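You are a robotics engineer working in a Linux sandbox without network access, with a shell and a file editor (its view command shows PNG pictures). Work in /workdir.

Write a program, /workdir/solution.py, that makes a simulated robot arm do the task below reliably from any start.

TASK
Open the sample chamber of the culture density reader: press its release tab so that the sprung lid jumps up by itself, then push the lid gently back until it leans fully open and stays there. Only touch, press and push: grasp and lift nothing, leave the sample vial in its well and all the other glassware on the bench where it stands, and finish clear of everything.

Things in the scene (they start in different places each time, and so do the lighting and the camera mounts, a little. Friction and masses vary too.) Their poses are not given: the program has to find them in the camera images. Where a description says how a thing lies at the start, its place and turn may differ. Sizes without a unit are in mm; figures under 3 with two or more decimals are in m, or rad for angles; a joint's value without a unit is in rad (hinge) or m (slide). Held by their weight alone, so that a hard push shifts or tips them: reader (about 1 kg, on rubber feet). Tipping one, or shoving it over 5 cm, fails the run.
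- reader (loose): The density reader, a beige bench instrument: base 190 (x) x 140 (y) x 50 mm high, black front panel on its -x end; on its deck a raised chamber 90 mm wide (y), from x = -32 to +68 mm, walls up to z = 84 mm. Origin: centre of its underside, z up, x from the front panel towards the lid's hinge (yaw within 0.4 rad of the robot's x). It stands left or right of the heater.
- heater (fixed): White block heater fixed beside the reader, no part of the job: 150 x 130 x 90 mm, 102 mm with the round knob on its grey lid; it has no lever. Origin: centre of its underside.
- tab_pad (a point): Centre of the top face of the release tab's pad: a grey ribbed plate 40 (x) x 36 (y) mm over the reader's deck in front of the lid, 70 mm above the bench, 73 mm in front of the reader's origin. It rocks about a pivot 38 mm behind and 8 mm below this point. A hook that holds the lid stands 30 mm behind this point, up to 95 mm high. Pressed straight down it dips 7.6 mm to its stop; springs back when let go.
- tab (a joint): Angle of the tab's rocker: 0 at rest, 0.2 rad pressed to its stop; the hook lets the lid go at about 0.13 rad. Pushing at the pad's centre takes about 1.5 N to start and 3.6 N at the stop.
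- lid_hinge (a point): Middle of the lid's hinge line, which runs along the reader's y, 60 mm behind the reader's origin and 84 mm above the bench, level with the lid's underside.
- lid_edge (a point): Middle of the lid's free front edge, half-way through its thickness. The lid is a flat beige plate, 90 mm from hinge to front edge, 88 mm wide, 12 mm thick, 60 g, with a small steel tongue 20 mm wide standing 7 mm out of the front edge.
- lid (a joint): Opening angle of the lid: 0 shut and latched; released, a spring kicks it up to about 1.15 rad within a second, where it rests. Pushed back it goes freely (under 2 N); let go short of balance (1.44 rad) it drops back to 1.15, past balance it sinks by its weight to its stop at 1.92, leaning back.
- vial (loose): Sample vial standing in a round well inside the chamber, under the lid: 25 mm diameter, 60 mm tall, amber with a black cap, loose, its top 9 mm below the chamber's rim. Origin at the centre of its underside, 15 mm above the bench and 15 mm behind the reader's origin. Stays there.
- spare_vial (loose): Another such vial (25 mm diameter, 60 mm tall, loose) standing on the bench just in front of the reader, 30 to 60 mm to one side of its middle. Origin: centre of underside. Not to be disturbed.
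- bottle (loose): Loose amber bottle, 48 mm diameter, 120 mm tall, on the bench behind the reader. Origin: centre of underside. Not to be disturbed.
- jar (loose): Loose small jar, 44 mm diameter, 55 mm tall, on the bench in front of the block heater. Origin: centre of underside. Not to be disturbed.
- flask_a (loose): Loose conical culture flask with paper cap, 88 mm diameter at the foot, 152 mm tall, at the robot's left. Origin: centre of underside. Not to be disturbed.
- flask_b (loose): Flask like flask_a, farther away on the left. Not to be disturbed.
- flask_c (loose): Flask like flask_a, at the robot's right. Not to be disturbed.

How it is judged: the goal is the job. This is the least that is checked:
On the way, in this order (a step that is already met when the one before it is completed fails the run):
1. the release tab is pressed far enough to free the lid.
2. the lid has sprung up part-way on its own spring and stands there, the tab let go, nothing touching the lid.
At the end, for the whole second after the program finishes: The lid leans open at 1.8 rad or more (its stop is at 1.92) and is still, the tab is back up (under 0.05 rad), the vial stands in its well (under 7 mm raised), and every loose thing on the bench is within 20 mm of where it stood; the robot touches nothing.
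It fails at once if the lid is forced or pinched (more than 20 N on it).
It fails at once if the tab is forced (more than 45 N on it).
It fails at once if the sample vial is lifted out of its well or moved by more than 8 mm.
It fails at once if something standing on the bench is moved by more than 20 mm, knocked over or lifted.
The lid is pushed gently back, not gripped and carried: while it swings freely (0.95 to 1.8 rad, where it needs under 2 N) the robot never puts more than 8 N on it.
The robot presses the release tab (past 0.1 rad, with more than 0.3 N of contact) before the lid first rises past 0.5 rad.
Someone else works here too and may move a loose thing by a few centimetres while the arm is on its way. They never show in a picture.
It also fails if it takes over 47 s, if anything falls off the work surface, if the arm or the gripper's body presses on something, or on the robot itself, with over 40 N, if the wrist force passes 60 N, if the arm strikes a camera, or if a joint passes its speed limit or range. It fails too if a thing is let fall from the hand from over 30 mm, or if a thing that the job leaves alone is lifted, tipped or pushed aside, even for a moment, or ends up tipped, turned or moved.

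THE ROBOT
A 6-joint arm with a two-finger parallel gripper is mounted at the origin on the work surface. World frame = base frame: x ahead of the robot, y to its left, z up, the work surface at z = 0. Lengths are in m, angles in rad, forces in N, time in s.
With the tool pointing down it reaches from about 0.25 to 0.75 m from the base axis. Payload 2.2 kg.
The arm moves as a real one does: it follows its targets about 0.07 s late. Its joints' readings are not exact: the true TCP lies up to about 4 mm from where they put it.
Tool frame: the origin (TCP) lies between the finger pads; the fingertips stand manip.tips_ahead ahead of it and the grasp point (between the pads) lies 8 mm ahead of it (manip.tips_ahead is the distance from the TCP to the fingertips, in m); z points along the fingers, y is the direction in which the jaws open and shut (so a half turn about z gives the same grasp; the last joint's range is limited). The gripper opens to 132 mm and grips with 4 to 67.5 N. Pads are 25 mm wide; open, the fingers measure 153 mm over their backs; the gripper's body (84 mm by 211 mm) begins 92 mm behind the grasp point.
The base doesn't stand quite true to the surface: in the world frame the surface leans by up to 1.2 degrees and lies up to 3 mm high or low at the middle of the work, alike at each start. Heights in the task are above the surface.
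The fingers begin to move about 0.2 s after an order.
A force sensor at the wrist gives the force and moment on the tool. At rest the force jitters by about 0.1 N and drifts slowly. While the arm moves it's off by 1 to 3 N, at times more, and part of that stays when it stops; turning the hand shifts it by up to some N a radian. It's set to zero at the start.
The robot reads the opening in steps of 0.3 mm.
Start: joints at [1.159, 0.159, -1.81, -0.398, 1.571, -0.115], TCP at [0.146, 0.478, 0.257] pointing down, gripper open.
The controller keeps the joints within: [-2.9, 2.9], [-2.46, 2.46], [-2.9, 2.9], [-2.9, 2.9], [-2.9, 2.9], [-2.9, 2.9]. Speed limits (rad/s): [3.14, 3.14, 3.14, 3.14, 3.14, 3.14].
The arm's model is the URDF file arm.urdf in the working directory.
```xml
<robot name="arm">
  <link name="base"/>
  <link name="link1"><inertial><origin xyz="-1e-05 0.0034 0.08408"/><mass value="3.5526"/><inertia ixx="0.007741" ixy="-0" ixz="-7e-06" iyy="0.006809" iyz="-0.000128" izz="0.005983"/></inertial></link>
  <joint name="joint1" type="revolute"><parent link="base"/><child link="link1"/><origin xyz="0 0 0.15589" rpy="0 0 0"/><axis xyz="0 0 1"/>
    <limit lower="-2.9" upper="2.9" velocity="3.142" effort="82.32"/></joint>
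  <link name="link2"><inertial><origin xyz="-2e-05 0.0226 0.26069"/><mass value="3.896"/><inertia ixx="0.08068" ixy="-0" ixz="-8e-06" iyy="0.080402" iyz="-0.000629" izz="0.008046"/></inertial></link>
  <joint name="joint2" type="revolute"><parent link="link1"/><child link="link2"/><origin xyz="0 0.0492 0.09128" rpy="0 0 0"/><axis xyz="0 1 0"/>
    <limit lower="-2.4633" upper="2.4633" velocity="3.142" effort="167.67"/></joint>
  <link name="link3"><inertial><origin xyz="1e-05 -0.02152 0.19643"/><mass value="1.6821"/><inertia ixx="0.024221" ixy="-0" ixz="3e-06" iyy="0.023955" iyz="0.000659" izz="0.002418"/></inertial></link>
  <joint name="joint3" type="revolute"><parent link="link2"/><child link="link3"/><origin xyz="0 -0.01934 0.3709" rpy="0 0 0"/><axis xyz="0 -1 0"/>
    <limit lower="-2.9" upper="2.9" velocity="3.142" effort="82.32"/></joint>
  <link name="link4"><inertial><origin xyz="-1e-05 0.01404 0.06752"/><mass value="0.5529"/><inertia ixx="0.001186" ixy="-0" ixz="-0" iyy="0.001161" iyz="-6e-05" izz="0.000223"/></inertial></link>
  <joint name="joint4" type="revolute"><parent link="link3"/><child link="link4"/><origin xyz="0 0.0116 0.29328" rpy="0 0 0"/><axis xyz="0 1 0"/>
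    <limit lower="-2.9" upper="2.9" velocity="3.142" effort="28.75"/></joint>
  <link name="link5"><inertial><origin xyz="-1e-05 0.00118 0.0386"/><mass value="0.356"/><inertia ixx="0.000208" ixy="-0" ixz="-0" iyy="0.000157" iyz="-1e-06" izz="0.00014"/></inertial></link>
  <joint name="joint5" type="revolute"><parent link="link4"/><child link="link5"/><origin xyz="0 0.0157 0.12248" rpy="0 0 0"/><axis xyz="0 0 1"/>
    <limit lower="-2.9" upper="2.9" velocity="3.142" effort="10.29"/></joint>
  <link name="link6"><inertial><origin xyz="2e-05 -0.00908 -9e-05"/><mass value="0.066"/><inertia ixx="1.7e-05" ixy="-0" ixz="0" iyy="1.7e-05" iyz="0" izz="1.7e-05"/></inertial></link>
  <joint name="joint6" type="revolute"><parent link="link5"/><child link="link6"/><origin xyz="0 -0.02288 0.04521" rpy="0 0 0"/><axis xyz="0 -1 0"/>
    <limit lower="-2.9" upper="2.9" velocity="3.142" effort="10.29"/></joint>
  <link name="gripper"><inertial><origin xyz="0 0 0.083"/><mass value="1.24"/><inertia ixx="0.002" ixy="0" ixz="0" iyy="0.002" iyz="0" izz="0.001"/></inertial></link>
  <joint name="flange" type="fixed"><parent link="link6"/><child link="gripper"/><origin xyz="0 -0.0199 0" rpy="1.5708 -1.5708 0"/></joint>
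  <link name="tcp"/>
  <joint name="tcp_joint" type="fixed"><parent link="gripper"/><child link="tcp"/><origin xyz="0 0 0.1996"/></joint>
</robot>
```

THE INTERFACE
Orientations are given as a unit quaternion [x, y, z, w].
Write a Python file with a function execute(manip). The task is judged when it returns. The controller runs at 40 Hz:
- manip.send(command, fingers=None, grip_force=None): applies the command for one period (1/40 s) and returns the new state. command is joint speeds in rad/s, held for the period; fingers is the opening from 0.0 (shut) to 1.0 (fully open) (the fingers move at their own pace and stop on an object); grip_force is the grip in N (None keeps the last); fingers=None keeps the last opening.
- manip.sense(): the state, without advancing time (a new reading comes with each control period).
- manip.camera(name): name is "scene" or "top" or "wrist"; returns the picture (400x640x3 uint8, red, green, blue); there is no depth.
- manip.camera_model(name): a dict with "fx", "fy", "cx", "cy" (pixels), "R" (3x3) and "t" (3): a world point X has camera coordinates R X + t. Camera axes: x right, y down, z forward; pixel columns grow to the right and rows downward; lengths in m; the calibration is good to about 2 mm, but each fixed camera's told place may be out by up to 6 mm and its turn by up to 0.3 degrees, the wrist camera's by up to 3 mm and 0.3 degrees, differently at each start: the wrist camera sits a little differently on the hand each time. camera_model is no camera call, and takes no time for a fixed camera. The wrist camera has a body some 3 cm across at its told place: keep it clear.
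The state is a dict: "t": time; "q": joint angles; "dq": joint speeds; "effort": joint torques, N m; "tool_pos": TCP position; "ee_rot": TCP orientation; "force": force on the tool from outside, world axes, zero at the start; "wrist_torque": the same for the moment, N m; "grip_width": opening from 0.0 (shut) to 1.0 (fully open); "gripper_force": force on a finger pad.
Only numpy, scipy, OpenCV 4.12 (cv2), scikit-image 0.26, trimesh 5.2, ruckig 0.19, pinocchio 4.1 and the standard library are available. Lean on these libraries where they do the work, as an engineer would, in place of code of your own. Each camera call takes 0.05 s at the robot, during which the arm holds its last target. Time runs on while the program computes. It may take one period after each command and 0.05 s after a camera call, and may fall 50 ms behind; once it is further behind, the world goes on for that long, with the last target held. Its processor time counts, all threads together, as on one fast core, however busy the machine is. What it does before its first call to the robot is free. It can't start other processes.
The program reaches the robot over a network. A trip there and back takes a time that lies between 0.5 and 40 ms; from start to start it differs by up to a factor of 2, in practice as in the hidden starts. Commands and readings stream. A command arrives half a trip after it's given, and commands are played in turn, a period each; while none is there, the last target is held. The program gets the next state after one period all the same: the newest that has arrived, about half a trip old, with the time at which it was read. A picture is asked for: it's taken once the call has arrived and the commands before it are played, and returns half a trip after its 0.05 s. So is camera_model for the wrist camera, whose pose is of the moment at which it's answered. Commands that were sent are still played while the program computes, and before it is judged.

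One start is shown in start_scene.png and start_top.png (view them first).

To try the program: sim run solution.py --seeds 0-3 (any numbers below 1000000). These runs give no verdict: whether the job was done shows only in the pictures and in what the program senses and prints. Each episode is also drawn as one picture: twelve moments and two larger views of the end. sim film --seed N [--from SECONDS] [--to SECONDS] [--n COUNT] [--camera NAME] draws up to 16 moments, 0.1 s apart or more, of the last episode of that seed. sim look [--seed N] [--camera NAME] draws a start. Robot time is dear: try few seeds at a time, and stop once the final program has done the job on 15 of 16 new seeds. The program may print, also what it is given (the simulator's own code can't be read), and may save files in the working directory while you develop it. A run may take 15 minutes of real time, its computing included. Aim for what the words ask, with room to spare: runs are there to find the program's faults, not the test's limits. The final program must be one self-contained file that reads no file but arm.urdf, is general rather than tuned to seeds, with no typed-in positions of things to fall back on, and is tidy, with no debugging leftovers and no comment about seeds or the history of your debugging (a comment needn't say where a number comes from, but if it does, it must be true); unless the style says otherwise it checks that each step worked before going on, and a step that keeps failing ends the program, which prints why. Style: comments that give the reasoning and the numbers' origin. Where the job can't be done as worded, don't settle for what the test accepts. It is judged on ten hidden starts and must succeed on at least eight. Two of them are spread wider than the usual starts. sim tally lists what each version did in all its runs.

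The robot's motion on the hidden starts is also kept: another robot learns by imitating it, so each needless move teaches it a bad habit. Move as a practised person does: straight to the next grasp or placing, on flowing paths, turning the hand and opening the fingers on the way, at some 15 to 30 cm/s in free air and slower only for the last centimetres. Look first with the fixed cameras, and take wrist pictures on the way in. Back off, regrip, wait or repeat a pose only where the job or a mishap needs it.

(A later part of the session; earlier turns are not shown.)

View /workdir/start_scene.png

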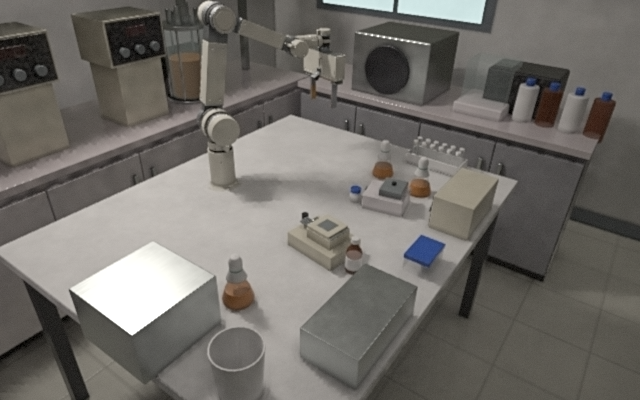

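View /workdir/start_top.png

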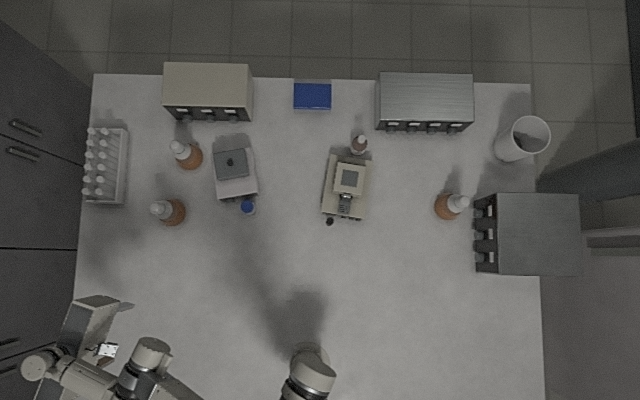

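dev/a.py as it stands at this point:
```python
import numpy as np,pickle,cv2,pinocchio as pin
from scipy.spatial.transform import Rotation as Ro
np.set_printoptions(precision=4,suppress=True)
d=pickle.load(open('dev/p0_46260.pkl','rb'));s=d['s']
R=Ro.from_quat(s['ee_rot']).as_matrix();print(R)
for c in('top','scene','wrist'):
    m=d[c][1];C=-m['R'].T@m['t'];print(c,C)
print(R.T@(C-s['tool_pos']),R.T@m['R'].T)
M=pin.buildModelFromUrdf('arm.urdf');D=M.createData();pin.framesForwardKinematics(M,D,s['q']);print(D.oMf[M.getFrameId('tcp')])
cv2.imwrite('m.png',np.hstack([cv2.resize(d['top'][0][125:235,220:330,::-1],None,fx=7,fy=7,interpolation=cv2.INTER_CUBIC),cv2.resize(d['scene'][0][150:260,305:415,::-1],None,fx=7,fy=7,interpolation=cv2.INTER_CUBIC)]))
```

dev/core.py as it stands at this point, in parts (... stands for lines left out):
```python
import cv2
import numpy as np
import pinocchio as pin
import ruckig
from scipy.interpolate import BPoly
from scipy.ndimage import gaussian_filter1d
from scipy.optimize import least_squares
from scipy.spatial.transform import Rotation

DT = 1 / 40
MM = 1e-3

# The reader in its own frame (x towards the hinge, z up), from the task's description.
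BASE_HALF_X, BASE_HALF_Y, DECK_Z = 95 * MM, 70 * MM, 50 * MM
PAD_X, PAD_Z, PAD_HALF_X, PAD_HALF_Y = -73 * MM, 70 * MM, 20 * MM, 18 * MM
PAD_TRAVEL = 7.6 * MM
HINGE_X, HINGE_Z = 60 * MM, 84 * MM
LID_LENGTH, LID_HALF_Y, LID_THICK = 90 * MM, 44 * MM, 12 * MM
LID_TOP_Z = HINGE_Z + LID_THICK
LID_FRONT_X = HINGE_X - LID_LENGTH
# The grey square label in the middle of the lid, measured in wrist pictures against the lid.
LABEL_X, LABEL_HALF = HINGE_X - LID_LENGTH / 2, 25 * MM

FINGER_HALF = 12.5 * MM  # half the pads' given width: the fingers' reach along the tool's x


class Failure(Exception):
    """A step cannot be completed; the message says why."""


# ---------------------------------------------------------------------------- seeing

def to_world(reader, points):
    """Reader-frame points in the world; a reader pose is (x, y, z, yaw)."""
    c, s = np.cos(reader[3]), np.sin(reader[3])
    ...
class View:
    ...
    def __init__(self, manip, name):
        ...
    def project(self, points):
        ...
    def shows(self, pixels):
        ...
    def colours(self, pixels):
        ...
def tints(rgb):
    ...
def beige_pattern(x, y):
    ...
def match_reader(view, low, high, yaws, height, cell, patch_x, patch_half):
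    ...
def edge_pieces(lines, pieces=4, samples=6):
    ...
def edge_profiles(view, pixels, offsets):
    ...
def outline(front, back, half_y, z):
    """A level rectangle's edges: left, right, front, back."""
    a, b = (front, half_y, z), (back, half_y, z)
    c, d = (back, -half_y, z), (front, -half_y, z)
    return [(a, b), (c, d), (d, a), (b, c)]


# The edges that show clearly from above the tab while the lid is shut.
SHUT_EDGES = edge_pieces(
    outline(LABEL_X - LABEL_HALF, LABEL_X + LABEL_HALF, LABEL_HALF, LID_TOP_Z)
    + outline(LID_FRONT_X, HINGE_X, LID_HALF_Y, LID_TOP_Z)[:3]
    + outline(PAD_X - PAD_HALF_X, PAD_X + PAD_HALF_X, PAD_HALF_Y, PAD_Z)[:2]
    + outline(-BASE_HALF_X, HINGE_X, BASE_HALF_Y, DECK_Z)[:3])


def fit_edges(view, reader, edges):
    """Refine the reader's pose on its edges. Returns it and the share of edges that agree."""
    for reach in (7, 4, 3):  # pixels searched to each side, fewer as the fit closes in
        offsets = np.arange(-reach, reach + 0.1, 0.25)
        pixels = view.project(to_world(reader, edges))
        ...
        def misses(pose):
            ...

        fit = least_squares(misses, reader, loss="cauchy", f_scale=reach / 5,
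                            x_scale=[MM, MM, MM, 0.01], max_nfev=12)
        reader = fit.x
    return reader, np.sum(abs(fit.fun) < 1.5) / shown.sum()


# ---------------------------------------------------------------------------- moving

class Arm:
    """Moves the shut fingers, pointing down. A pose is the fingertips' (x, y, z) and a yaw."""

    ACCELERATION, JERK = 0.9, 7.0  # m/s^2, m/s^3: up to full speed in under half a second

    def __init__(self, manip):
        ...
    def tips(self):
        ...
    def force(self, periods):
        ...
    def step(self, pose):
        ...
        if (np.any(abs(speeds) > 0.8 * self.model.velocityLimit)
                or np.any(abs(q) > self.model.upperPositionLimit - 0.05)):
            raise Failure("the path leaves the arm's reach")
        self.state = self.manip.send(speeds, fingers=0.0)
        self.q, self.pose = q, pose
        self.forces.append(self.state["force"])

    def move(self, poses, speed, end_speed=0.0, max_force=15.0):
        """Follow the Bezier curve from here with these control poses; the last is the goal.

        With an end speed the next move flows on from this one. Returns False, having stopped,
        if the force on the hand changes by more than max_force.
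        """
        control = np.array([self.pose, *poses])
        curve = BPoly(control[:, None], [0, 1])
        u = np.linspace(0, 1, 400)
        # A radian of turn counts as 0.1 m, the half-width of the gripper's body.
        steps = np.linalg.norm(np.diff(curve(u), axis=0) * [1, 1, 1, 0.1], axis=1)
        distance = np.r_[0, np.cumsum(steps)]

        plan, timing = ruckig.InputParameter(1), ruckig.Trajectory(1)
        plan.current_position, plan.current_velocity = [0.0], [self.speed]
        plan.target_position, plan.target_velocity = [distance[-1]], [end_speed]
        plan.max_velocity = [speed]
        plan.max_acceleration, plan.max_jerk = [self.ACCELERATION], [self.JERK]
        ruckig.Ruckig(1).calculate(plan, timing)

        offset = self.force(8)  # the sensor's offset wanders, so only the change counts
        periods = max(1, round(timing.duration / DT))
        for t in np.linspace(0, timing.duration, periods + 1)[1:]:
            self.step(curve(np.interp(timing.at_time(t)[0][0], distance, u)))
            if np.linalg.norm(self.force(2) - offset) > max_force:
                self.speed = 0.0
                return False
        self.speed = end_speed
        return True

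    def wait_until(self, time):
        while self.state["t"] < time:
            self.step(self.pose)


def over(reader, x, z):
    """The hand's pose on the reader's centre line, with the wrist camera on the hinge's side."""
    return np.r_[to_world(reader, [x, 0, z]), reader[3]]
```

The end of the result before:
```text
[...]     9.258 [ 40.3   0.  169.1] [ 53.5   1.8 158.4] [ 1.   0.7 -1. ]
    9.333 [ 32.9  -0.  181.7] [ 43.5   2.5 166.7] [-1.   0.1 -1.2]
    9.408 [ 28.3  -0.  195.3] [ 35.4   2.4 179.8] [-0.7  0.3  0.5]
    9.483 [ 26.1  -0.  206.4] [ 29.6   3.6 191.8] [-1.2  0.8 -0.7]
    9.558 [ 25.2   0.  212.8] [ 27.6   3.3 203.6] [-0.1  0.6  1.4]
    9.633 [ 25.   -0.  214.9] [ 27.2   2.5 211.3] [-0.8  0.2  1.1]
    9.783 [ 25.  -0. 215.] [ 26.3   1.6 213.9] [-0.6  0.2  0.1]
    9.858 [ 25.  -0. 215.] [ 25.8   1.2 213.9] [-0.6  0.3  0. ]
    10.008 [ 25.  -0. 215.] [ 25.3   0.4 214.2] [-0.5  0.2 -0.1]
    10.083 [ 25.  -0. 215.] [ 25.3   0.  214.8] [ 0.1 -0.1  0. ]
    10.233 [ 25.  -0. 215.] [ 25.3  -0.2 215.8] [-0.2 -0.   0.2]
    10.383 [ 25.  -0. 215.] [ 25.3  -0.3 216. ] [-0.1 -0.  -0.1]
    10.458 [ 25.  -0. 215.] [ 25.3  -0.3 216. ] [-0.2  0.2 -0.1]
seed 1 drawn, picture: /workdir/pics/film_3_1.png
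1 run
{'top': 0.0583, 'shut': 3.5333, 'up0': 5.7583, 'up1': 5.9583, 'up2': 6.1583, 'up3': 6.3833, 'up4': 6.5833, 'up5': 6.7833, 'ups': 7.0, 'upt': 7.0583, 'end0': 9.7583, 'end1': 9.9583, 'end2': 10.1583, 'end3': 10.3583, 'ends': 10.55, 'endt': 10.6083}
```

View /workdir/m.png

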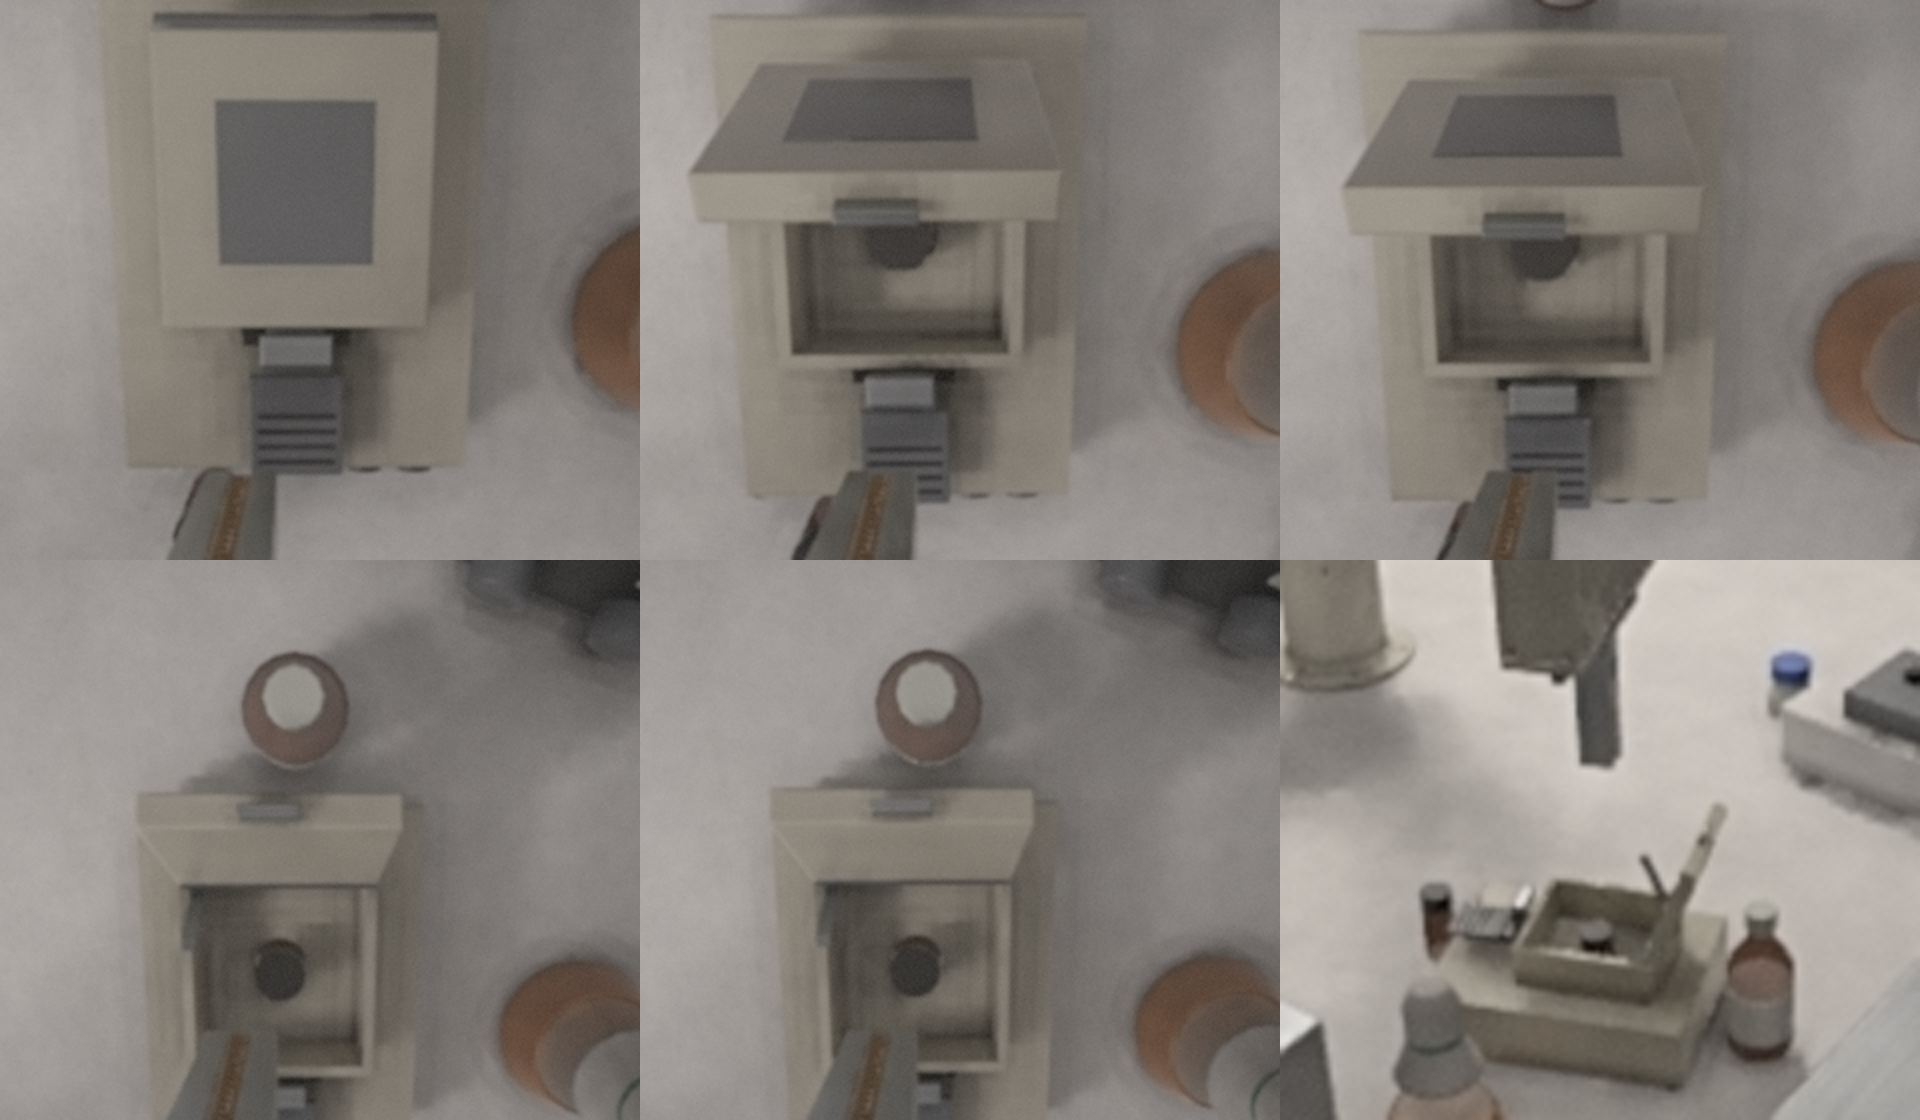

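```bash
cd /workdir; python - <<'E'
s=open('dev/core.py').read()
s='''"""Open the density reader's sample chamber: press the release tab, then push the lid back.

The shut fingers point down throughout and serve as one stiff finger. The top camera finds the
reader roughly. The wrist camera finds it exactly from just above the tab, late enough to see
where it stands if someone has moved it, and measures the lid's angle after each step.
"""
'''+s
s=s.replace("PAD_TRAVEL = 7.6 * MM\n","")
s=s.replace("""LID_TOP_Z = HINGE""","""LID_REST, LID_OPEN = 1.15, 1.8  # rad: where the spring leaves it; the least that counts as open
LID_TOP_Z = HINGE""",1)
s=s.replace('''

class Failure''','''
# The fingertips' places on the reader's centre line.
# Pressing 5 mm in front of the pad's centre keeps the whole tip on the pad and about 10 mm
# from the hook, which nods forward as the tab goes down. The gripper's body then stays 20 mm
# outside the lid's swing and over 10 mm above the flasks.
PRESS_X = PAD_X - 5 * MM
LOOK_Z = 130 * MM  # clear of the shut lid wherever the reader has been moved to
WIDE_LOOK_Z = 220 * MM  # high enough for the wrist camera to see the reader and its surroundings
PUSH_Z = 155 * MM  # some 10 mm below the free edge of the lid at rest (166 mm)
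WAIT_X = -65 * MM  # the fingers stand 40 mm outside the lid's swing at that height
CLEAR_Z = 220 * MM  # the lid's tongue never gets higher than 181 mm

TRIES = 3


class Failure''',1)
s=s.replace('''m["t"]])
''','''m["t"]])
        self.eye = -np.transpose(m["R"]) @ m["t"]
''',1)
s=s.replace('''# The edges that show clearly from above the tab while the lid is shut.
SHUT_EDGES = edge_pieces(
    outline(LABEL_X - LABEL_HALF, LABEL_X + LABEL_HALF, LABEL_HALF, LID_TOP_Z)
    + outline(LID_FRONT_X, HINGE_X, LID_HALF_Y, LID_TOP_Z)[:3]
    + outline(PAD_X - PAD_HALF_X, PAD_X + PAD_HALF_X, PAD_HALF_Y, PAD_Z)[:2]
    + outline(-BASE_HALF_X, HINGE_X, BASE_HALF_Y, DECK_Z)[:3])
''','''# Edges that show from above the tab. The lid's are given as they lie when it is shut.
BODY_EDGES = edge_pieces(outline(PAD_X - PAD_HALF_X, PAD_X + PAD_HALF_X, PAD_HALF_Y, PAD_Z)[:2]
                         + outline(-BASE_HALF_X, BASE_HALF_X, BASE_HALF_Y, DECK_Z))
LABEL_EDGES = edge_pieces(
    outline(LABEL_X - LABEL_HALF, LABEL_X + LABEL_HALF, LABEL_HALF, LID_TOP_Z))
LID_TOP_EDGES = edge_pieces(outline(LID_FRONT_X, HINGE_X, LID_HALF_Y, LID_TOP_Z)[:3])
SHUT_EDGES = np.concatenate([BODY_EDGES, LABEL_EDGES, LID_TOP_EDGES])
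''')
s=s.replace('''# ---------------------------------------------------------------------------- moving
''','''def find_reader(manip):
    """The reader's rough pose (to a centimetre or two) from the top camera."""
    for _ in range(TRIES):
        # All the bench within the arm's reach, and half as much yaw again as described. The
        # pad's height is about midway between deck and lid; the patch holds the whole reader.
        reader, score = match_reader(View(manip, "top"), (0.25, -0.5), (0.78, 0.5),
                                     np.linspace(-0.6, 0.6, 21), PAD_Z, 3 * MM, 0, 135 * MM)
        if score > 0.6:  # in sample pictures the reader scored over 0.8, all else under 0.5
            return reader
    raise Failure("the top camera does not show the shut reader")


def locate_shut_reader(view, guess, spread):
    """The shut reader's exact pose from a wrist view, within spread of the guess, or None."""
    # The patch (label, hook, and the lid around them) stays in view if the reader was moved.
    reader, _ = match_reader(view, guess[:2] - spread, guess[:2] + spread,
                             guess[3] + np.linspace(-0.35, 0.35, 15),
                             LID_TOP_Z, 2 * MM, -10 * MM, 45 * MM)
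    reader, agreement = fit_edges(view, reader, SHUT_EDGES)
    # The bench's given lean and offset cannot put the reader 25 mm above or below z = 0.
    return reader if agreement > 0.65 and abs(reader[2]) < 25 * MM else None


def lid_scores(view, reader, angles):
    """For each angle, how well the picture's edges bear out a lid standing there (0 to 1)."""
    top = outline(LID_FRONT_X, HINGE_X, LID_HALF_Y, LID_TOP_Z)
    under = outline(LID_FRONT_X, HINGE_X, LID_HALF_Y, HINGE_Z)
    # Each face of the lid: its outward normal and its edges. The free end moves the most
    # with the angle, so its edges are given more pieces.
    faces = [((0, 0, 1), np.concatenate([LID_TOP_EDGES, LABEL_EDGES])),
             ((0, 0, -1), edge_pieces(under[:2])),
             ((-1, 0, 0), edge_pieces([top[2], under[2]], pieces=8))]
    edges = np.concatenate([pieces for _, pieces in faces])
    normals = np.concatenate([[normal] * len(pieces) for normal, pieces in faces])

    hinge = np.array([HINGE_X, 0, HINGE_Z])
    turns = Rotation.from_rotvec(np.outer(angles, [0, 1, 0])).as_matrix()

    def swung(points):
        return to_world(reader, (points - hinge) @ turns.transpose(0, 2, 1)[:, None] + hinge)

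    points = swung(edges)  # angle, piece, sample, xyz
    outward = swung(edges[:, :1] + normals[:, None])[:, :, 0] - points[:, :, 0]
    facing = np.sum(outward * (view.eye - points[:, :, 0]), axis=-1) > 0
    pixels = view.project(points).reshape(-1, edges.shape[1], 2)
    profiles, _, shown = edge_profiles(view, pixels, np.array([-1.5, 1.5]))
    contrast = np.linalg.norm(profiles[:, 1] - profiles[:, 0], axis=1).reshape(facing.shape)
    visible = facing & shown.reshape(facing.shape)
    # Beige on beige is faint, so contrast saturates: many edges count more than a few strong.
    return np.sum(visible * np.tanh(contrast / 15), axis=1) / np.maximum(visible.sum(axis=1), 20)


def lid_angle(view, reader):
    """The lid's opening angle in a wrist view, or NaN if no angle fits the picture."""
    angles = np.arange(0, 2.05, 0.015)  # a step moves the free edge by about two pixels
    scores = lid_scores(view, reader, angles)
    return angles[scores.argmax()] if scores.max() > 0.5 else np.nan


# ---------------------------------------------------------------------------- moving

def collided(force):
    """Well above the sensor's error in motion, and well below the wrist's 60 N."""
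    return np.linalg.norm(force) > 18

''')
s=s.replace("end_speed=0.0, max_force=15.0","end_speed=0.0, stop=collided")
s=s.replace("if the force on the hand changes by more than max_force.","if stop() holds for the change in the force on the hand.")
s=s.replace("if np.linalg.norm(self.force(2) - offset) > max_force:","if stop and stop(self.force(2) - offset):")
s=s.replace('''    def wait_until(self, time):
        while self.state["t"] < time:
''','''    def travel(self, poses, speed, end_speed=0.0):
        """A move through free air, where any contact ends the job."""
        if not self.move(poses, speed, end_speed):
            self.move([self.pose + [0, 0, 30 * MM, 0]], 0.1, stop=None)
            raise Failure("the hand ran into something")

    def wait(self, seconds):
        for _ in range(round(seconds / DT)):
''')
s+='''

# ---------------------------------------------------------------------------- the job

def approach(arm, manip):
    """Bring the hand over the tab, and return the reader's exact pose."""
    rough = find_reader(manip)
    look = over(rough, PRESS_X, LOOK_Z)
    # One sweep that keeps near the start's height, above the flasks, and dips at its end.
    # The fingers shut and the hand turns on the way.
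    arm.travel([over(rough, PRESS_X, arm.pose[2]), look], 0.3)
    reader = locate_shut_reader(View(manip, "wrist"), rough, 70 * MM)
    if reader is None:
        arm.travel([over(rough, PRESS_X, WIDE_LOOK_Z)], 0.25)
        reader = locate_shut_reader(View(manip, "wrist"), rough, 130 * MM)
    if reader is None:
        raise Failure("the wrist camera does not show the reader where the top camera did")
    return reader


def press_tab(arm, reader, force):
    """Press until the tab pushes back with this force, then rise to the height for pushing."""
    # The pad lies 8 mm above its pivot, so it comes forward by about a fifth of its dip.
    # Pressing along that slant keeps the grippy fingertips from dragging on it.
    def slant(z):
        return over(reader, PRESS_X + 0.2 * (z - PAD_Z), z)

    # Any sideways correction is made while still above the hook. The slow part begins 8 mm
    # above the pad, more than the error of the wrist camera's told place and of the fit.
    arm.travel([over(reader, PRESS_X, LOOK_Z - 5 * MM), over(reader, PRESS_X, LID_TOP_Z + 5 * MM),
                slant(PAD_Z + 8 * MM)], 0.15, end_speed=0.015)
    # Slowly, because the arm runs on for about 0.1 s after the stop is felt.
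    arm.move([slant(PAD_Z - 15 * MM)], 0.015, stop=lambda change: change[2] > force)
    arm.move([over(reader, PRESS_X, PUSH_Z - 15 * MM), over(reader, WAIT_X, PUSH_Z)], 0.2,
             stop=None)


def watch_lid(arm, manip, reader, wanted):
    """Measure the lid's angle, giving it up to a second to reach the wanted one."""
    for pause in (0, 0.5, 0.5):
        arm.wait(pause)
        view = View(manip, "wrist")
        angle = lid_angle(view, reader)
        if angle >= wanted:
            break
    return angle, view


def release_lid(arm, manip, reader):
    """Press the tab and see that the lid has sprung up. Returns the reader's latest pose."""
    sprung = LID_REST - 0.15
    for attempt in range(TRIES):
        # The tab takes 3.6 N at its stop, a little more under the fingers' rear edge, so 7 N
        # means the stop. Should the sensor's error end a press early, the next is firmer.
        press_tab(arm, reader, 7 + 3 * attempt)
        angle, view = watch_lid(arm, manip, reader, sprung)
        if angle >= sprung:
            print(f"The lid has sprung up to {angle:.2f} rad.")
            return reader
        reader = locate_shut_reader(view, reader, 70 * MM)
        if reader is None:
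            raise Failure("after the press the lid is seen neither shut nor sprung up")
    raise Failure(f"the lid is still shut after {TRIES} presses")


def push_lid_open(arm, manip, reader):
    """Push the lid over its balance with the fingers' side, rise clear, and see that it stays."""
    # The lid overhangs, so its free edge is met first; the hand is slow from 10 mm before it.
    near_x = HINGE_X - LID_LENGTH * np.cos(LID_REST) - FINGER_HALF - 10 * MM
    # At 1.75 rad the tips are 22 mm past the balance (1.44) and 13 mm short of pinning the lid
    # on its stop (1.92). It sinks the rest by its own weight.
    far_x = HINGE_X - (PUSH_Z - HINGE_Z) / np.tan(1.75) - FINGER_HALF
    for attempt in range(TRIES):
        if attempt:
            arm.travel([over(reader, WAIT_X, CLEAR_Z), over(reader, WAIT_X, PUSH_Z)], 0.2)
        arm.travel([over(reader, near_x, PUSH_Z)], 0.15, end_speed=0.06)
        # The free lid takes under 2 N and may get 8 N; give way before that.
        arm.move([over(reader, far_x, PUSH_Z)], 0.06,
                 stop=lambda change: np.linalg.norm(change) > 5)
        # Back off before rising, so as not to rub on the lid. From the end of this move the
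        # wrist camera looks straight down on the open lid's edge.
        back = arm.pose + over(reader, -35 * MM, 0) - over(reader, 0, 0)
        arm.travel([back, back + [0, 0, CLEAR_Z - PUSH_Z, 0]], 0.2)
        angle, _ = watch_lid(arm, manip, reader, LID_OPEN)
        if angle >= LID_OPEN:
            print(f"The lid leans open at {angle:.2f} rad.")
            return
        if not angle >= LID_REST - 0.15:
            raise Failure("after the push the lid is seen neither open nor at its rest")
    raise Failure(f"the lid does not stay open after {TRIES} pushes")


def execute(manip):
    cv2.setNumThreads(1)  # all threads' time counts, and these pictures are small
    arm = Arm(manip)
    try:
        reader = approach(arm, manip)
        reader = release_lid(arm, manip, reader)
        push_lid_open(arm, manip, reader)
    except Failure as failure:
        print(f"Stopped: {failure}.")
'''
open('solution.py','w').write(s)
E
cat > dev/tail.py <<'E'

import pickle
_ex=execute
def execute(m):
    np.set_printoptions(precision=4,suppress=True)
    G=globals();L={'views':[],'log':[],'calls':[]}
    vi=View.__init__
    def init(s,m,n):
        vi(s,m,n);s.k=len(L['views']);L['views'].append((s.image.astype(np.uint8),s.matrix,s.eye))
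    View.__init__=init
    st=Arm.step
    def step(s,p):
        st(s,p);L['log'].append(np.r_[s.state['t'],p[:3],s.tips(),s.state['force']])
    Arm.step=step
    def wrap(n):
        f=G[n]
        def g(*a):
            r=f(*a);L['calls'].append((n,len(L['views'])-1,a[1] if len(a)>1 else None,r));print(n,m.sense()['t'],r);return r
        G[n]=g
    for n in('find_reader','fit_edges','lid_angle'):wrap(n)
    _ex(m)
    k=int(L['views'][0][0].sum())%1000000;print('dump',k);pickle.dump(L,open('dev/d_%d.pkl'%k,'wb'))
E
cat solution.py dev/tail.py > dev/t.py; sim run dev/t.py --seeds 2-5
```

```text
seed 2: ran (8.62 s)
  peaks (forces smoothed over 0.04 s; joint_speed as a share of its limit): {'wrist_N': 15.27, 'joint_speed': 0.2}
  printed:
    find_reader 0.0583 [ 0.568  0.247  0.    -0.36 ]
    fit_edges 2.1833 (array([ 0.5617,  0.2486, -0.0045, -0.3267]), np.float64(0.8958333333333334))
    lid_angle 4.75 1.155
    The lid has sprung up to 1.16 rad.
    lid_angle 7.3167 1.92
    The lid leans open at 1.92 rad.
    dump 28390
seed 3: ran (9.67 s)
  peaks (forces smoothed over 0.04 s; joint_speed as a share of its limit): {'wrist_N': 20.56, 'joint_speed': 0.26}
  printed:
    find_reader 0.0583 [ 0.589 -0.143  0.     0.06 ]
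    fit_edges 3.1333 (array([ 0.5841, -0.1396, -0.0056,  0.0657]), np.float64(0.8958333333333334))
    lid_angle 5.8 1.14
    The lid has sprung up to 1.14 rad.
    lid_angle 8.3667 1.92
    The lid leans open at 1.92 rad.
    dump 589220
seed 4: ran (8.77 s, 0.05 s of it while the program computed)
  peaks (forces smoothed over 0.04 s; joint_speed as a share of its limit): {'wrist_N': 20.48, 'joint_speed': 0.22}
  printed:
    find_reader 0.0583 [ 0.586  0.115  0.    -0.36 ]
    fit_edges 2.5 (array([ 0.5904,  0.1174, -0.0075, -0.3298]), np.float64(0.8478260869565217))
    lid_angle 4.8917 1.14
    The lid has sprung up to 1.14 rad.
    lid_angle 7.4667 1.905
    The lid leans open at 1.91 rad.
    dump 380918
seed 5: ran (9.66 s)
  peaks (forces smoothed over 0.04 s; joint_speed as a share of its limit): {'wrist_N': 22.14, 'joint_speed': 0.32}
  printed:
    find_reader 0.0583 [ 0.478 -0.281  0.    -0.18 ]
    fit_edges 3.3583 (array([ 0.481 , -0.2834, -0.0082, -0.1693]), np.float64(0.9347826086956522))
    lid_angle 5.7833 1.14
    The lid has sprung up to 1.14 rad.
    lid_angle 8.3583 1.9349999999999998
    The lid leans open at 1.93 rad.
    dump 624723
seed 2 drawn, picture: /workdir/pics/film_7_2.png
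seed 3 drawn, picture: /workdir/pics/film_7_3.png
seed 4 drawn, picture: /workdir/pics/film_7_4.png
seed 5 drawn, picture: /workdir/pics/film_7_5.png
4 run
```

```bash
cd /workdir; cat > dev/an.py <<'E'
import sys,glob,pickle;sys.path.insert(0,'.')
from solution import *
np.set_printoptions(precision=2,suppress=True,linewidth=150)
def mk(t):
    v=View.__new__(View);v.image,v.matrix,v.eye=t[0].astype(np.float32),t[1],t[2];return v
if __name__=='__main__':
  for n,k in enumerate(sys.argv[2:]):
    L=pickle.load(open(f'dev/d_{k}.pkl','rb'));r=[c for c in L['calls'] if c[0]=='fit_edges'][-1][3][0]
    c,s=np.cos(r[3]),np.sin(r[3]);R=np.array([[c,s,0],[-s,c,0],[0,0,1]]);A=np.array(L['log'])
    B=np.c_[A[:,0],(A[:,1:4]-r[:3])@R.T*1e3,(A[:,4:7]-r[:3])@R.T*1e3,A[:,7:]@R.T]
    i=B[:,9].argmax();P=B[(abs(B[:,3]-155)<.01)&(B[:,1]>0)]
    print(k,'peak',B[i,4:],'lat',np.hypot(B[i-30:i+10,7],B[i-30:i+10,8]).max().round(1),'push',np.linalg.norm(P[:,7:]-P[0,7:],axis=1).max().round(1),P[:,4].max().round(1))
    if n<int(sys.argv[1]):print(B[i-28:i+9])
    for c in L['calls']:
        if c[0]!='find_reader':
            a=np.arange(0,2.05,.015);S=lid_scores(mk(L['views'][c[1]]),r,a);b=a[S.argmax()];S2=S*(abs(a-b)>.1);print('   ',np.array([b,S.max(),a[S2.argmax()],S2.max()]),end='')
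    print()
E
python dev/an.py 2 624723 28390 589220 380918
```

View /workdir/pics/film_7_5.png

```text
624723 peak [-77.54  -0.59  67.04  -8.98   4.33  20.22] lat 10.2 push 1.9 61.5
[[  4.31 -77.21  -0.    73.93 -76.11  -0.77  76.43   0.32  -0.48   0.34]
 [  4.33 -77.29  -0.    73.56 -76.21  -0.69  75.98   0.67  -0.04   0.42]
 [  4.36 -77.36  -0.    73.19 -76.34  -0.62  75.51   0.85  -0.07   0.53]
 [  4.38 -77.44   0.    72.82 -76.44  -0.56  75.07   0.91  -0.39   0.57]
 [  4.41 -77.51  -0.    72.45 -76.52  -0.5   74.63   1.03   0.04   0.59]
 [  4.43 -77.58  -0.    72.08 -76.62  -0.45  74.18   1.19  -0.05   0.46]
 [  4.46 -77.66   0.    71.71 -76.65  -0.44  73.81   0.47   0.45   1.89]
 [  4.48 -77.73   0.    71.34 -76.7   -0.44  73.44  -0.27   0.18   1.56]
 [  4.51 -77.81  -0.    70.97 -76.76  -0.42  73.08  -0.91  -0.25   2.48]
 [  4.53 -77.88   0.    70.6  -76.82  -0.41  72.72  -1.63  -0.71   3.2 ]
 [  4.56 -77.95   0.    70.23 -76.88  -0.39  72.35  -1.68  -0.95   3.3 ]
 [  4.58 -78.03  -0.    69.86 -76.95  -0.38  71.98  -1.69  -1.34   3.67]
 [  4.61 -78.1   -0.    69.49 -77.02  -0.34  71.62  -2.04  -1.55   3.55]
 [  4.63 -78.18   0.    69.12 -77.08  -0.34  71.25  -1.94  -1.74   3.76]
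 [  4.66 -78.25  -0.    68.75 -77.15  -0.33  70.86  -2.05  -1.73   4.11]
 [  4.68 -78.32   0.    68.38 -77.21  -0.33  70.5   -2.38  -1.69   4.01]
 [  4.71 -78.4    0.    68.01 -77.28  -0.35  70.14  -2.18  -1.28   4.37]
 [  4.73 -78.47  -0.    67.64 -77.36  -0.36  69.74  -1.76  -0.23   4.26]
 [  4.76 -78.55  -0.    67.27 -77.44  -0.4   69.36  -1.35  -0.08   4.25]
 [  4.78 -78.62   0.    66.9  -77.51  -0.41  68.98  -1.34  -0.45   4.37]
 [  4.81 -78.69  -0.    66.53 -77.54  -0.41  68.64  -1.3    0.01   4.17]
 [  4.83 -78.77  -0.    66.16 -77.6   -0.41  68.25  -1.03   0.08   4.39]
 [  4.86 -78.84   0.    65.79 -77.66  -0.42  67.88  -1.01   0.5    4.9 ]
 [  4.88 -78.92  -0.    65.42 -77.66  -0.44  67.57  -2.16   1.07   6.87]
 [  4.91 -78.99  -0.    65.05 -77.6   -0.51  67.37  -4.72   2.27  11.67]
 [  4.93 -78.99  -0.    65.07 -77.56  -0.56  67.21  -7.4    3.45  15.91]
 [  4.96 -78.99   0.    65.2  -77.54  -0.58  67.08  -8.79   4.33  18.95]
 [  4.98 -78.98  -0.    65.56 -77.53  -0.58  67.03  -9.24   4.41  20.13]
 [  5.01 -78.97  -0.    66.27 -77.54  -0.59  67.04  -8.98   4.33  20.22]
 [  5.03 -78.96  -0.    67.43 -77.55  -0.59  67.03  -8.99   4.55  20.09]
 [  5.06 -78.93   0.    69.14 -77.55  -0.59  67.03  -8.92   4.56  20.2 ]
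 [  5.08 -78.88   0.    71.43 -77.57  -0.55  67.08  -6.7    3.82  17.79]
 [  5.11 -78.82  -0.    74.3  -77.77  -0.4   67.39   2.76   0.06   9.23]
 [  5.13 -78.72   0.    77.75 -78.48  -0.05  67.86   2.97  -1.75   3.19]
 [  5.16 -78.59  -0.    81.74 -79.52   0.57  68.69   3.71  -1.56   2.57]
 [  5.18 -78.42  -0.    86.17 -80.58   1.21  70.15   2.42  -1.23   0.77]
 [  5.21 -78.2    0.    90.92 -81.43   1.74  72.46   1.45  -0.83   0.05]]
    [0.01 0.98 0.14 0.74]    [1.14 0.9  0.18 0.69]    [1.93 0.76 2.04 0.63]
28390 peak [-77.81   0.8   65.    -1.89  -6.93  14.33] lat 7.3 push 1.8 61.6
[[  3.28 -77.73   0.    71.34 -75.64  -0.63  73.45   0.22  -0.46  -0.07]
 [  3.31 -77.81  -0.    70.97 -75.84  -0.54  73.03   0.38  -0.88   0.35]
 [  3.33 -77.88  -0.    70.6  -76.04  -0.44  72.63   0.15  -0.41   0.32]
 [  3.36 -77.95   0.    70.23 -76.14  -0.33  72.3    0.91  -1.29   1.53]
 [  3.38 -78.03   0.    69.86 -76.26  -0.2   71.97   0.56  -1.07   1.31]
 [  3.41 -78.1   -0.    69.49 -76.33  -0.13  71.68   0.63  -1.7    2.16]
 [  3.43 -78.18   0.    69.12 -76.45  -0.08  71.31   0.76  -1.98   1.91]
 [  3.46 -78.25   0.    68.75 -76.54  -0.02  70.99   0.92  -2.23   2.18]
 [  3.48 -78.32  -0.    68.38 -76.65   0.01  70.63   0.78  -2.21   2.38]
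 [  3.51 -78.4    0.    68.01 -76.74   0.05  70.28   1.23  -2.51   2.76]
 [  3.53 -78.47   0.    67.64 -76.84   0.1   69.92   1.63  -2.56   2.58]
 [  3.56 -78.55   0.    67.27 -76.95   0.15  69.57   1.37  -2.61   2.59]
 [  3.58 -78.62   0.    66.9  -77.03   0.19  69.2    1.23  -2.63   3.05]
 [  3.61 -78.69   0.    66.53 -77.11   0.22  68.85   1.41  -2.9    3.28]
 [  3.63 -78.77  -0.    66.16 -77.22   0.27  68.47   1.36  -2.51   3.24]
 [  3.66 -78.84  -0.    65.79 -77.3    0.32  68.11   1.41  -2.76   2.98]
 [  3.68 -78.92  -0.    65.42 -77.41   0.34  67.73   1.49  -3.14   3.54]
 [  3.71 -78.99   0.    65.05 -77.48   0.4   67.39   1.53  -2.54   3.52]
 [  3.73 -79.06   0.    64.68 -77.57   0.44  67.03   1.62  -2.83   3.51]
 [  3.76 -79.14   0.    64.31 -77.65   0.47  66.67   1.5   -2.72   3.78]
 [  3.78 -79.21  -0.    63.94 -77.73   0.52  66.33   1.36  -2.26   4.01]
 [  3.81 -79.29  -0.    63.57 -77.82   0.56  65.97   1.57  -2.05   4.21]
 [  3.83 -79.36   0.    63.2  -77.9    0.58  65.61   1.58  -2.23   4.37]
 [  3.86 -79.43  -0.    62.83 -77.9    0.64  65.34   1.46  -3.55   7.85]
 [  3.88 -79.43   0.    62.85 -77.84   0.74  65.17  -0.52  -5.13  11.14]
 [  3.91 -79.43  -0.    62.97 -77.81   0.8   65.06  -1.64  -6.39  13.5 ]
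 [  3.93 -79.42   0.    63.32 -77.81   0.8   64.99  -1.94  -6.87  14.25]
 [  3.96 -79.41  -0.    63.99 -77.8    0.81  65.01  -1.89  -7.04  14.19]
 [  3.98 -79.39   0.    65.09 -77.81   0.8   65.    -1.89  -6.93  14.33]
 [  4.01 -79.35   0.    66.72 -77.81   0.81  65.01  -1.53  -6.85  14.29]
 [  4.03 -79.3   -0.    68.91 -77.81   0.8   65.01  -1.51  -6.62  14.16]
 [  4.06 -79.23   0.    71.66 -77.92   0.65  65.12   3.35  -3.18  10.22]
 [  4.08 -79.12   0.    74.97 -78.46   0.36  65.47   3.96   0.95   4.25]
 [  4.11 -78.99  -0.    78.81 -79.58  -0.36  65.9    1.15   1.89   2.03]
 [  4.13 -78.81  -0.    83.1  -80.66  -1.23  66.97   0.82   0.18   0.82]
 [  4.16 -78.59  -0.    87.71 -81.55  -1.96  68.87  -0.86   0.01   0.03]
 [  4.18 -78.32  -0.    92.55 -82.15  -2.5   71.65  -1.46  -0.52  -0.46]]
    [0.   0.99 0.1  0.84]    [1.16 0.79 0.2  0.73]    [1.92 0.85 0.   0.62]
589220 peak [-78.29  -0.9   63.59 -10.62   0.19  17.62] lat 10.9 push 1.6 61.5
    [0.   0.98 0.1  0.81]    [1.14 0.75 0.2  0.61]    [1.92 0.9  0.55 0.59]
380918 peak [-77.27   0.33  67.52 -10.95   0.52  17.77] lat 11.2 push 2.2 61.6
    [0.   0.94 0.1  0.77]    [1.14 0.79 0.18 0.61]    [1.91 0.7  0.67 0.56]
```

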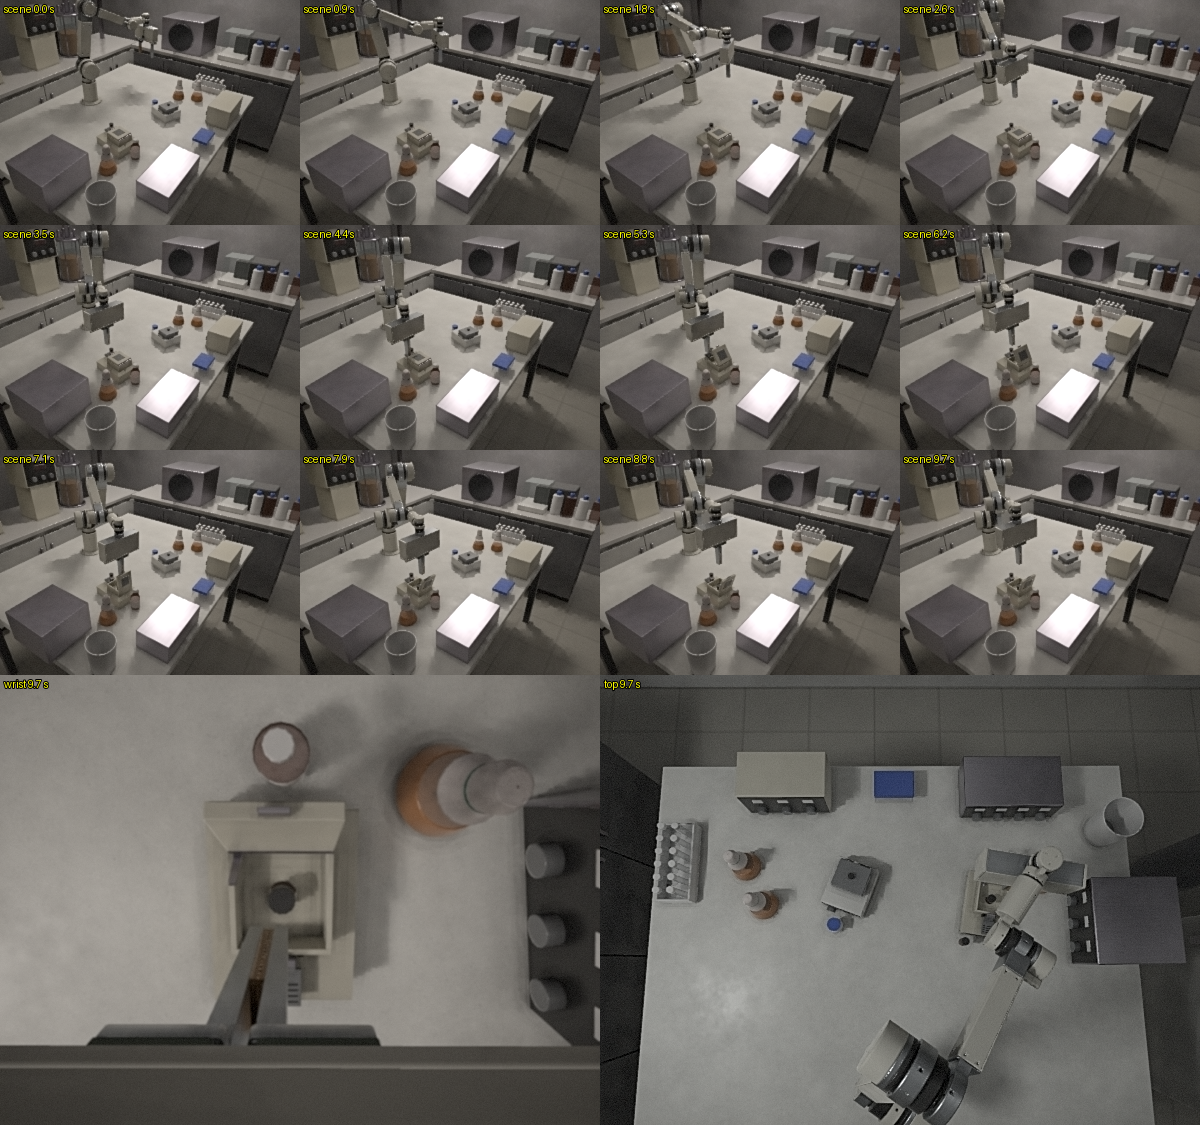

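```bash
cd /workdir; python - <<'E'
s=open('solution.py').read()
a=s.index('def lid_scores');b=s.index('# ---------------------------------------------------------------------------- moving')
s=s[:a]+'''def swing(reader, points, angles):
    """Where points of the shut lid lie in the world at each angle: shape (angle, ..., 3)."""
    hinge = np.array([HINGE_X, 0, HINGE_Z])
    turns = Rotation.from_rotvec(np.outer(angles, [0, 1, 0])).as_matrix()
    return to_world(reader, np.einsum("aij,...j->a...i", turns, points - hinge) + hinge)


def faces_camera(view, reader, point, normal, angles):
    """At which angles the lid's face with this point and outward normal can be seen."""
    foot, head = swing(reader, point, angles), swing(reader, point + normal, angles)
    return np.sum((head - foot) * (view.eye - foot), axis=1) > 0


def lid_edge_evidence(view, reader, angles):
    """For each angle, how well the picture's edges bear out a lid standing there (0 to 1)."""
    total, count = 0, 0
    for normal, edges in LID_FACES:
        pixels = view.project(swing(reader, edges, angles)).reshape(-1, edges.shape[1], 2)
        profiles, _, shown = edge_profiles(view, pixels, np.array([-1.5, 1.5]))
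        contrast = np.linalg.norm(profiles[:, 1] - profiles[:, 0], axis=1)
        facing = faces_camera(view, reader, edges[0, 0], normal, angles)
        visible = shown.reshape(len(angles), -1) & facing[:, None]
        # Beige on beige is faint, so contrast saturates: many edges outweigh a few strong ones.
        total = total + np.sum(visible * np.tanh(contrast / 15).reshape(visible.shape), axis=1)
        count = count + visible.sum(axis=1)
    return total / np.maximum(count, 20)  # a lid mostly out of the picture cannot score well


def lid_colour_evidence(view, reader, angles):
    """For each angle, whether tongue and label are grey where they would be (0 to 1).

    This tells the lid from the chamber's rim, which has much the same outline.
    """
    def yellowness(x, ys, z):
        points = np.array([(x, y * MM, z) for y in ys])
        return tints(view.colours(view.project(swing(reader, points, angles))).mean(axis=1))[0]

    beige = yellowness(LID_FRONT_X, [-38, -32, -26, 26, 32, 38], HINGE_Z + LID_THICK / 2)
    grey = yellowness(LID_FRONT_X - 5 * MM, range(-6, 7, 2), HINGE_Z + LID_THICK / 3)
    label = yellowness(LABEL_X, [-21, -19, -17, 17, 19, 21], LID_TOP_Z)  # wide of the vial's cap
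    label_shows = faces_camera(view, reader, LABEL_EDGES[0, 0], (0, 0, 1), angles)
    grey = np.where(label_shows, np.maximum(grey, label), grey)
    return np.clip((beige - grey) / 0.08, 0, 1)


def lid_angle(view, reader):
    """The lid's opening angle in a wrist view, or NaN if no angle fits the picture."""
    angles = np.arange(0, 2.05, 0.015)  # a step moves the free edge by two or three pixels
    scores = (0.7 * lid_edge_evidence(view, reader, angles)
              + 0.3 * lid_colour_evidence(view, reader, angles))
    return angles[scores.argmax()] if scores.max() > 0.5 else np.nan


'''+s[b:]
s=s.replace('''LID_TOP_EDGES])
''','''LID_TOP_EDGES])
# The lid's top, underside and free end: outward normal and edges. The free end moves the most
# with the angle, so its edges are given more pieces.
LID_FACES = [((0, 0, 1), np.concatenate([LID_TOP_EDGES, LABEL_EDGES])),
             ((0, 0, -1), edge_pieces(LID_UNDERSIDE[:2])),
             ((-1, 0, 0), edge_pieces([LID_TOP[2], LID_UNDERSIDE[2]], pieces=8))]
''',1)
s=s.replace('''LID_TOP_EDGES = edge_pieces(outline(LID_FRONT_X, HINGE_X, LID_HALF_Y, LID_TOP_Z)[:3])
''','''LID_TOP = outline(LID_FRONT_X, HINGE_X, LID_HALF_Y, LID_TOP_Z)
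LID_UNDERSIDE = outline(LID_FRONT_X, HINGE_X, LID_HALF_Y, HINGE_Z)
LID_TOP_EDGES = edge_pieces(LID_TOP[:3])
''')
s=s.replace("begins 8 mm","begins 10 mm").replace("slant(PAD_Z + 8 * MM)","slant(PAD_Z + 10 * MM)")
s=s.replace('''change[2] > force)
''','''change[2] > force)
    # The target is by now some 2 mm inside the stop. Starting the rise at speed takes that
    # back before the lagging arm has turned all of it into force.
    arm.speed = 0.04
''')
open('solution.py','w').write(s)
s=open('dev/an.py').read()
s=s.replace("def mk(","lid_scores=lambda v,r,a:.7*lid_edge_evidence(v,r,a)+.3*lid_colour_evidence(v,r,a)\ndef mk(")
open('dev/an.py','w').write(s)
E
python dev/an.py 0 624723 28390 589220 380918
cat > dev/st.py <<'E'
import sys;sys.path.insert(0,'dev')
from an import *
import time
rng=np.random.default_rng(0)
for f in glob.glob('dev/d_*.pkl'):
    L=pickle.load(open(f,'rb'));c=[c for c in L['calls'] if c[0]=='fit_edges'][-1];r=c[3][0];v=mk(L['views'][c[1]]);E=[];n=0
    for i in range(30):
        g=r+rng.uniform(-1,1,4)*[.06,.06,0,.3];e=locate_shut_reader(v,g,.07)
        if e is None:n+=1
        else:E.append(abs(e-r))
    la=[mk(L['views'][c[1]]) for c in L['calls'] if c[0]=='lid_angle'][-2:]
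    t=time.process_time();A=np.array([[lid_angle(w,r+rng.uniform(-1,1,4)*[.003,.003,.003,.015]) for w in la] for i in range(20)])
    print(f,n,np.max(E,0)*1e3,A.min(0),A.max(0),round((time.process_time()-t)/40,3),locate_shut_reader(la[0],r,.07))
    if len(sys.argv)>1:
      for w,a in zip(la,(1.15,1.92)):print('  ',np.array([tints(w.colours(w.project(swing(r,np.array([(-.035,y*MM,HINGE_Z+z*MM) for y in range(-6,7,2)]),[a]))).mean(1))[0][0] for z in range(0,12)]))
E
python dev/st.py 1
```

```text
624723 peak [-77.54  -0.59  67.04  -8.98   4.33  20.22] lat 10.2 push 1.9 61.5
    [0.   0.93 0.1  0.79]    [1.14 0.83 0.18 0.48]    [1.93 0.83 2.04 0.44]
28390 peak [-77.81   0.8   65.    -1.89  -6.93  14.33] lat 7.3 push 1.8 61.6
    [0.   0.92 0.1  0.82]    [1.16 0.73 0.2  0.51]    [1.92 0.8  0.   0.44]
589220 peak [-78.29  -0.9   63.59 -10.62   0.19  17.62] lat 10.9 push 1.6 61.5
    [0.01 0.97 0.12 0.82]    [1.14 0.81 0.45 0.44]    [1.92 0.88 0.55 0.41]
380918 peak [-77.27   0.33  67.52 -10.95   0.52  17.77] lat 11.2 push 2.2 61.6
    [0.   0.96 0.1  0.84]    [1.14 0.81 0.45 0.46]    [1.92 0.77 0.67 0.39]
dev/d_624723.pkl 0 [0.05 0.03 0.16 1.23] [1.11 1.89] [1.19 1.96] 0.01 [ 0.48 -0.28 -0.   -0.17]
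   [ 0.03 -0.   -0.01 -0.01  0.    0.03  0.06  0.07  0.08  0.08  0.08  0.08]
   [ 0.07  0.06  0.04  0.01 -0.   -0.01  0.    0.02  0.05  0.06  0.07  0.06]
dev/d_28390.pkl 0 [0.02 0.03 0.2  0.98] [1.12 1.88] [1.19 1.95] 0.009 None
   [0.05 0.03 0.02 0.02 0.03 0.04 0.06 0.08 0.07 0.08 0.08 0.08]
   [0.07 0.06 0.05 0.03 0.02 0.02 0.04 0.06 0.06 0.06 0.05 0.03]
dev/d_589220.pkl 0 [0.04 0.02 0.13 0.47] [1.09 1.89] [1.17 1.96] 0.009 [ 0.58 -0.14 -0.01  0.06]
   [0.04 0.01 0.   0.   0.01 0.03 0.05 0.06 0.07 0.08 0.08 0.08]
   [0.07 0.07 0.05 0.03 0.01 0.   0.02 0.04 0.05 0.06 0.07 0.06]
dev/d_380918.pkl 0 [0.1  0.03 0.4  0.98] [1.09 1.91] [1.17 1.95] 0.009 [ 0.59  0.12 -0.01 -0.33]
   [ 0.01 -0.01 -0.02 -0.02 -0.    0.02  0.04  0.06  0.07  0.07  0.07  0.07]
   [ 0.05  0.03  0.01 -0.01 -0.02 -0.01  0.01  0.04  0.05  0.06  0.05  0.03]
```

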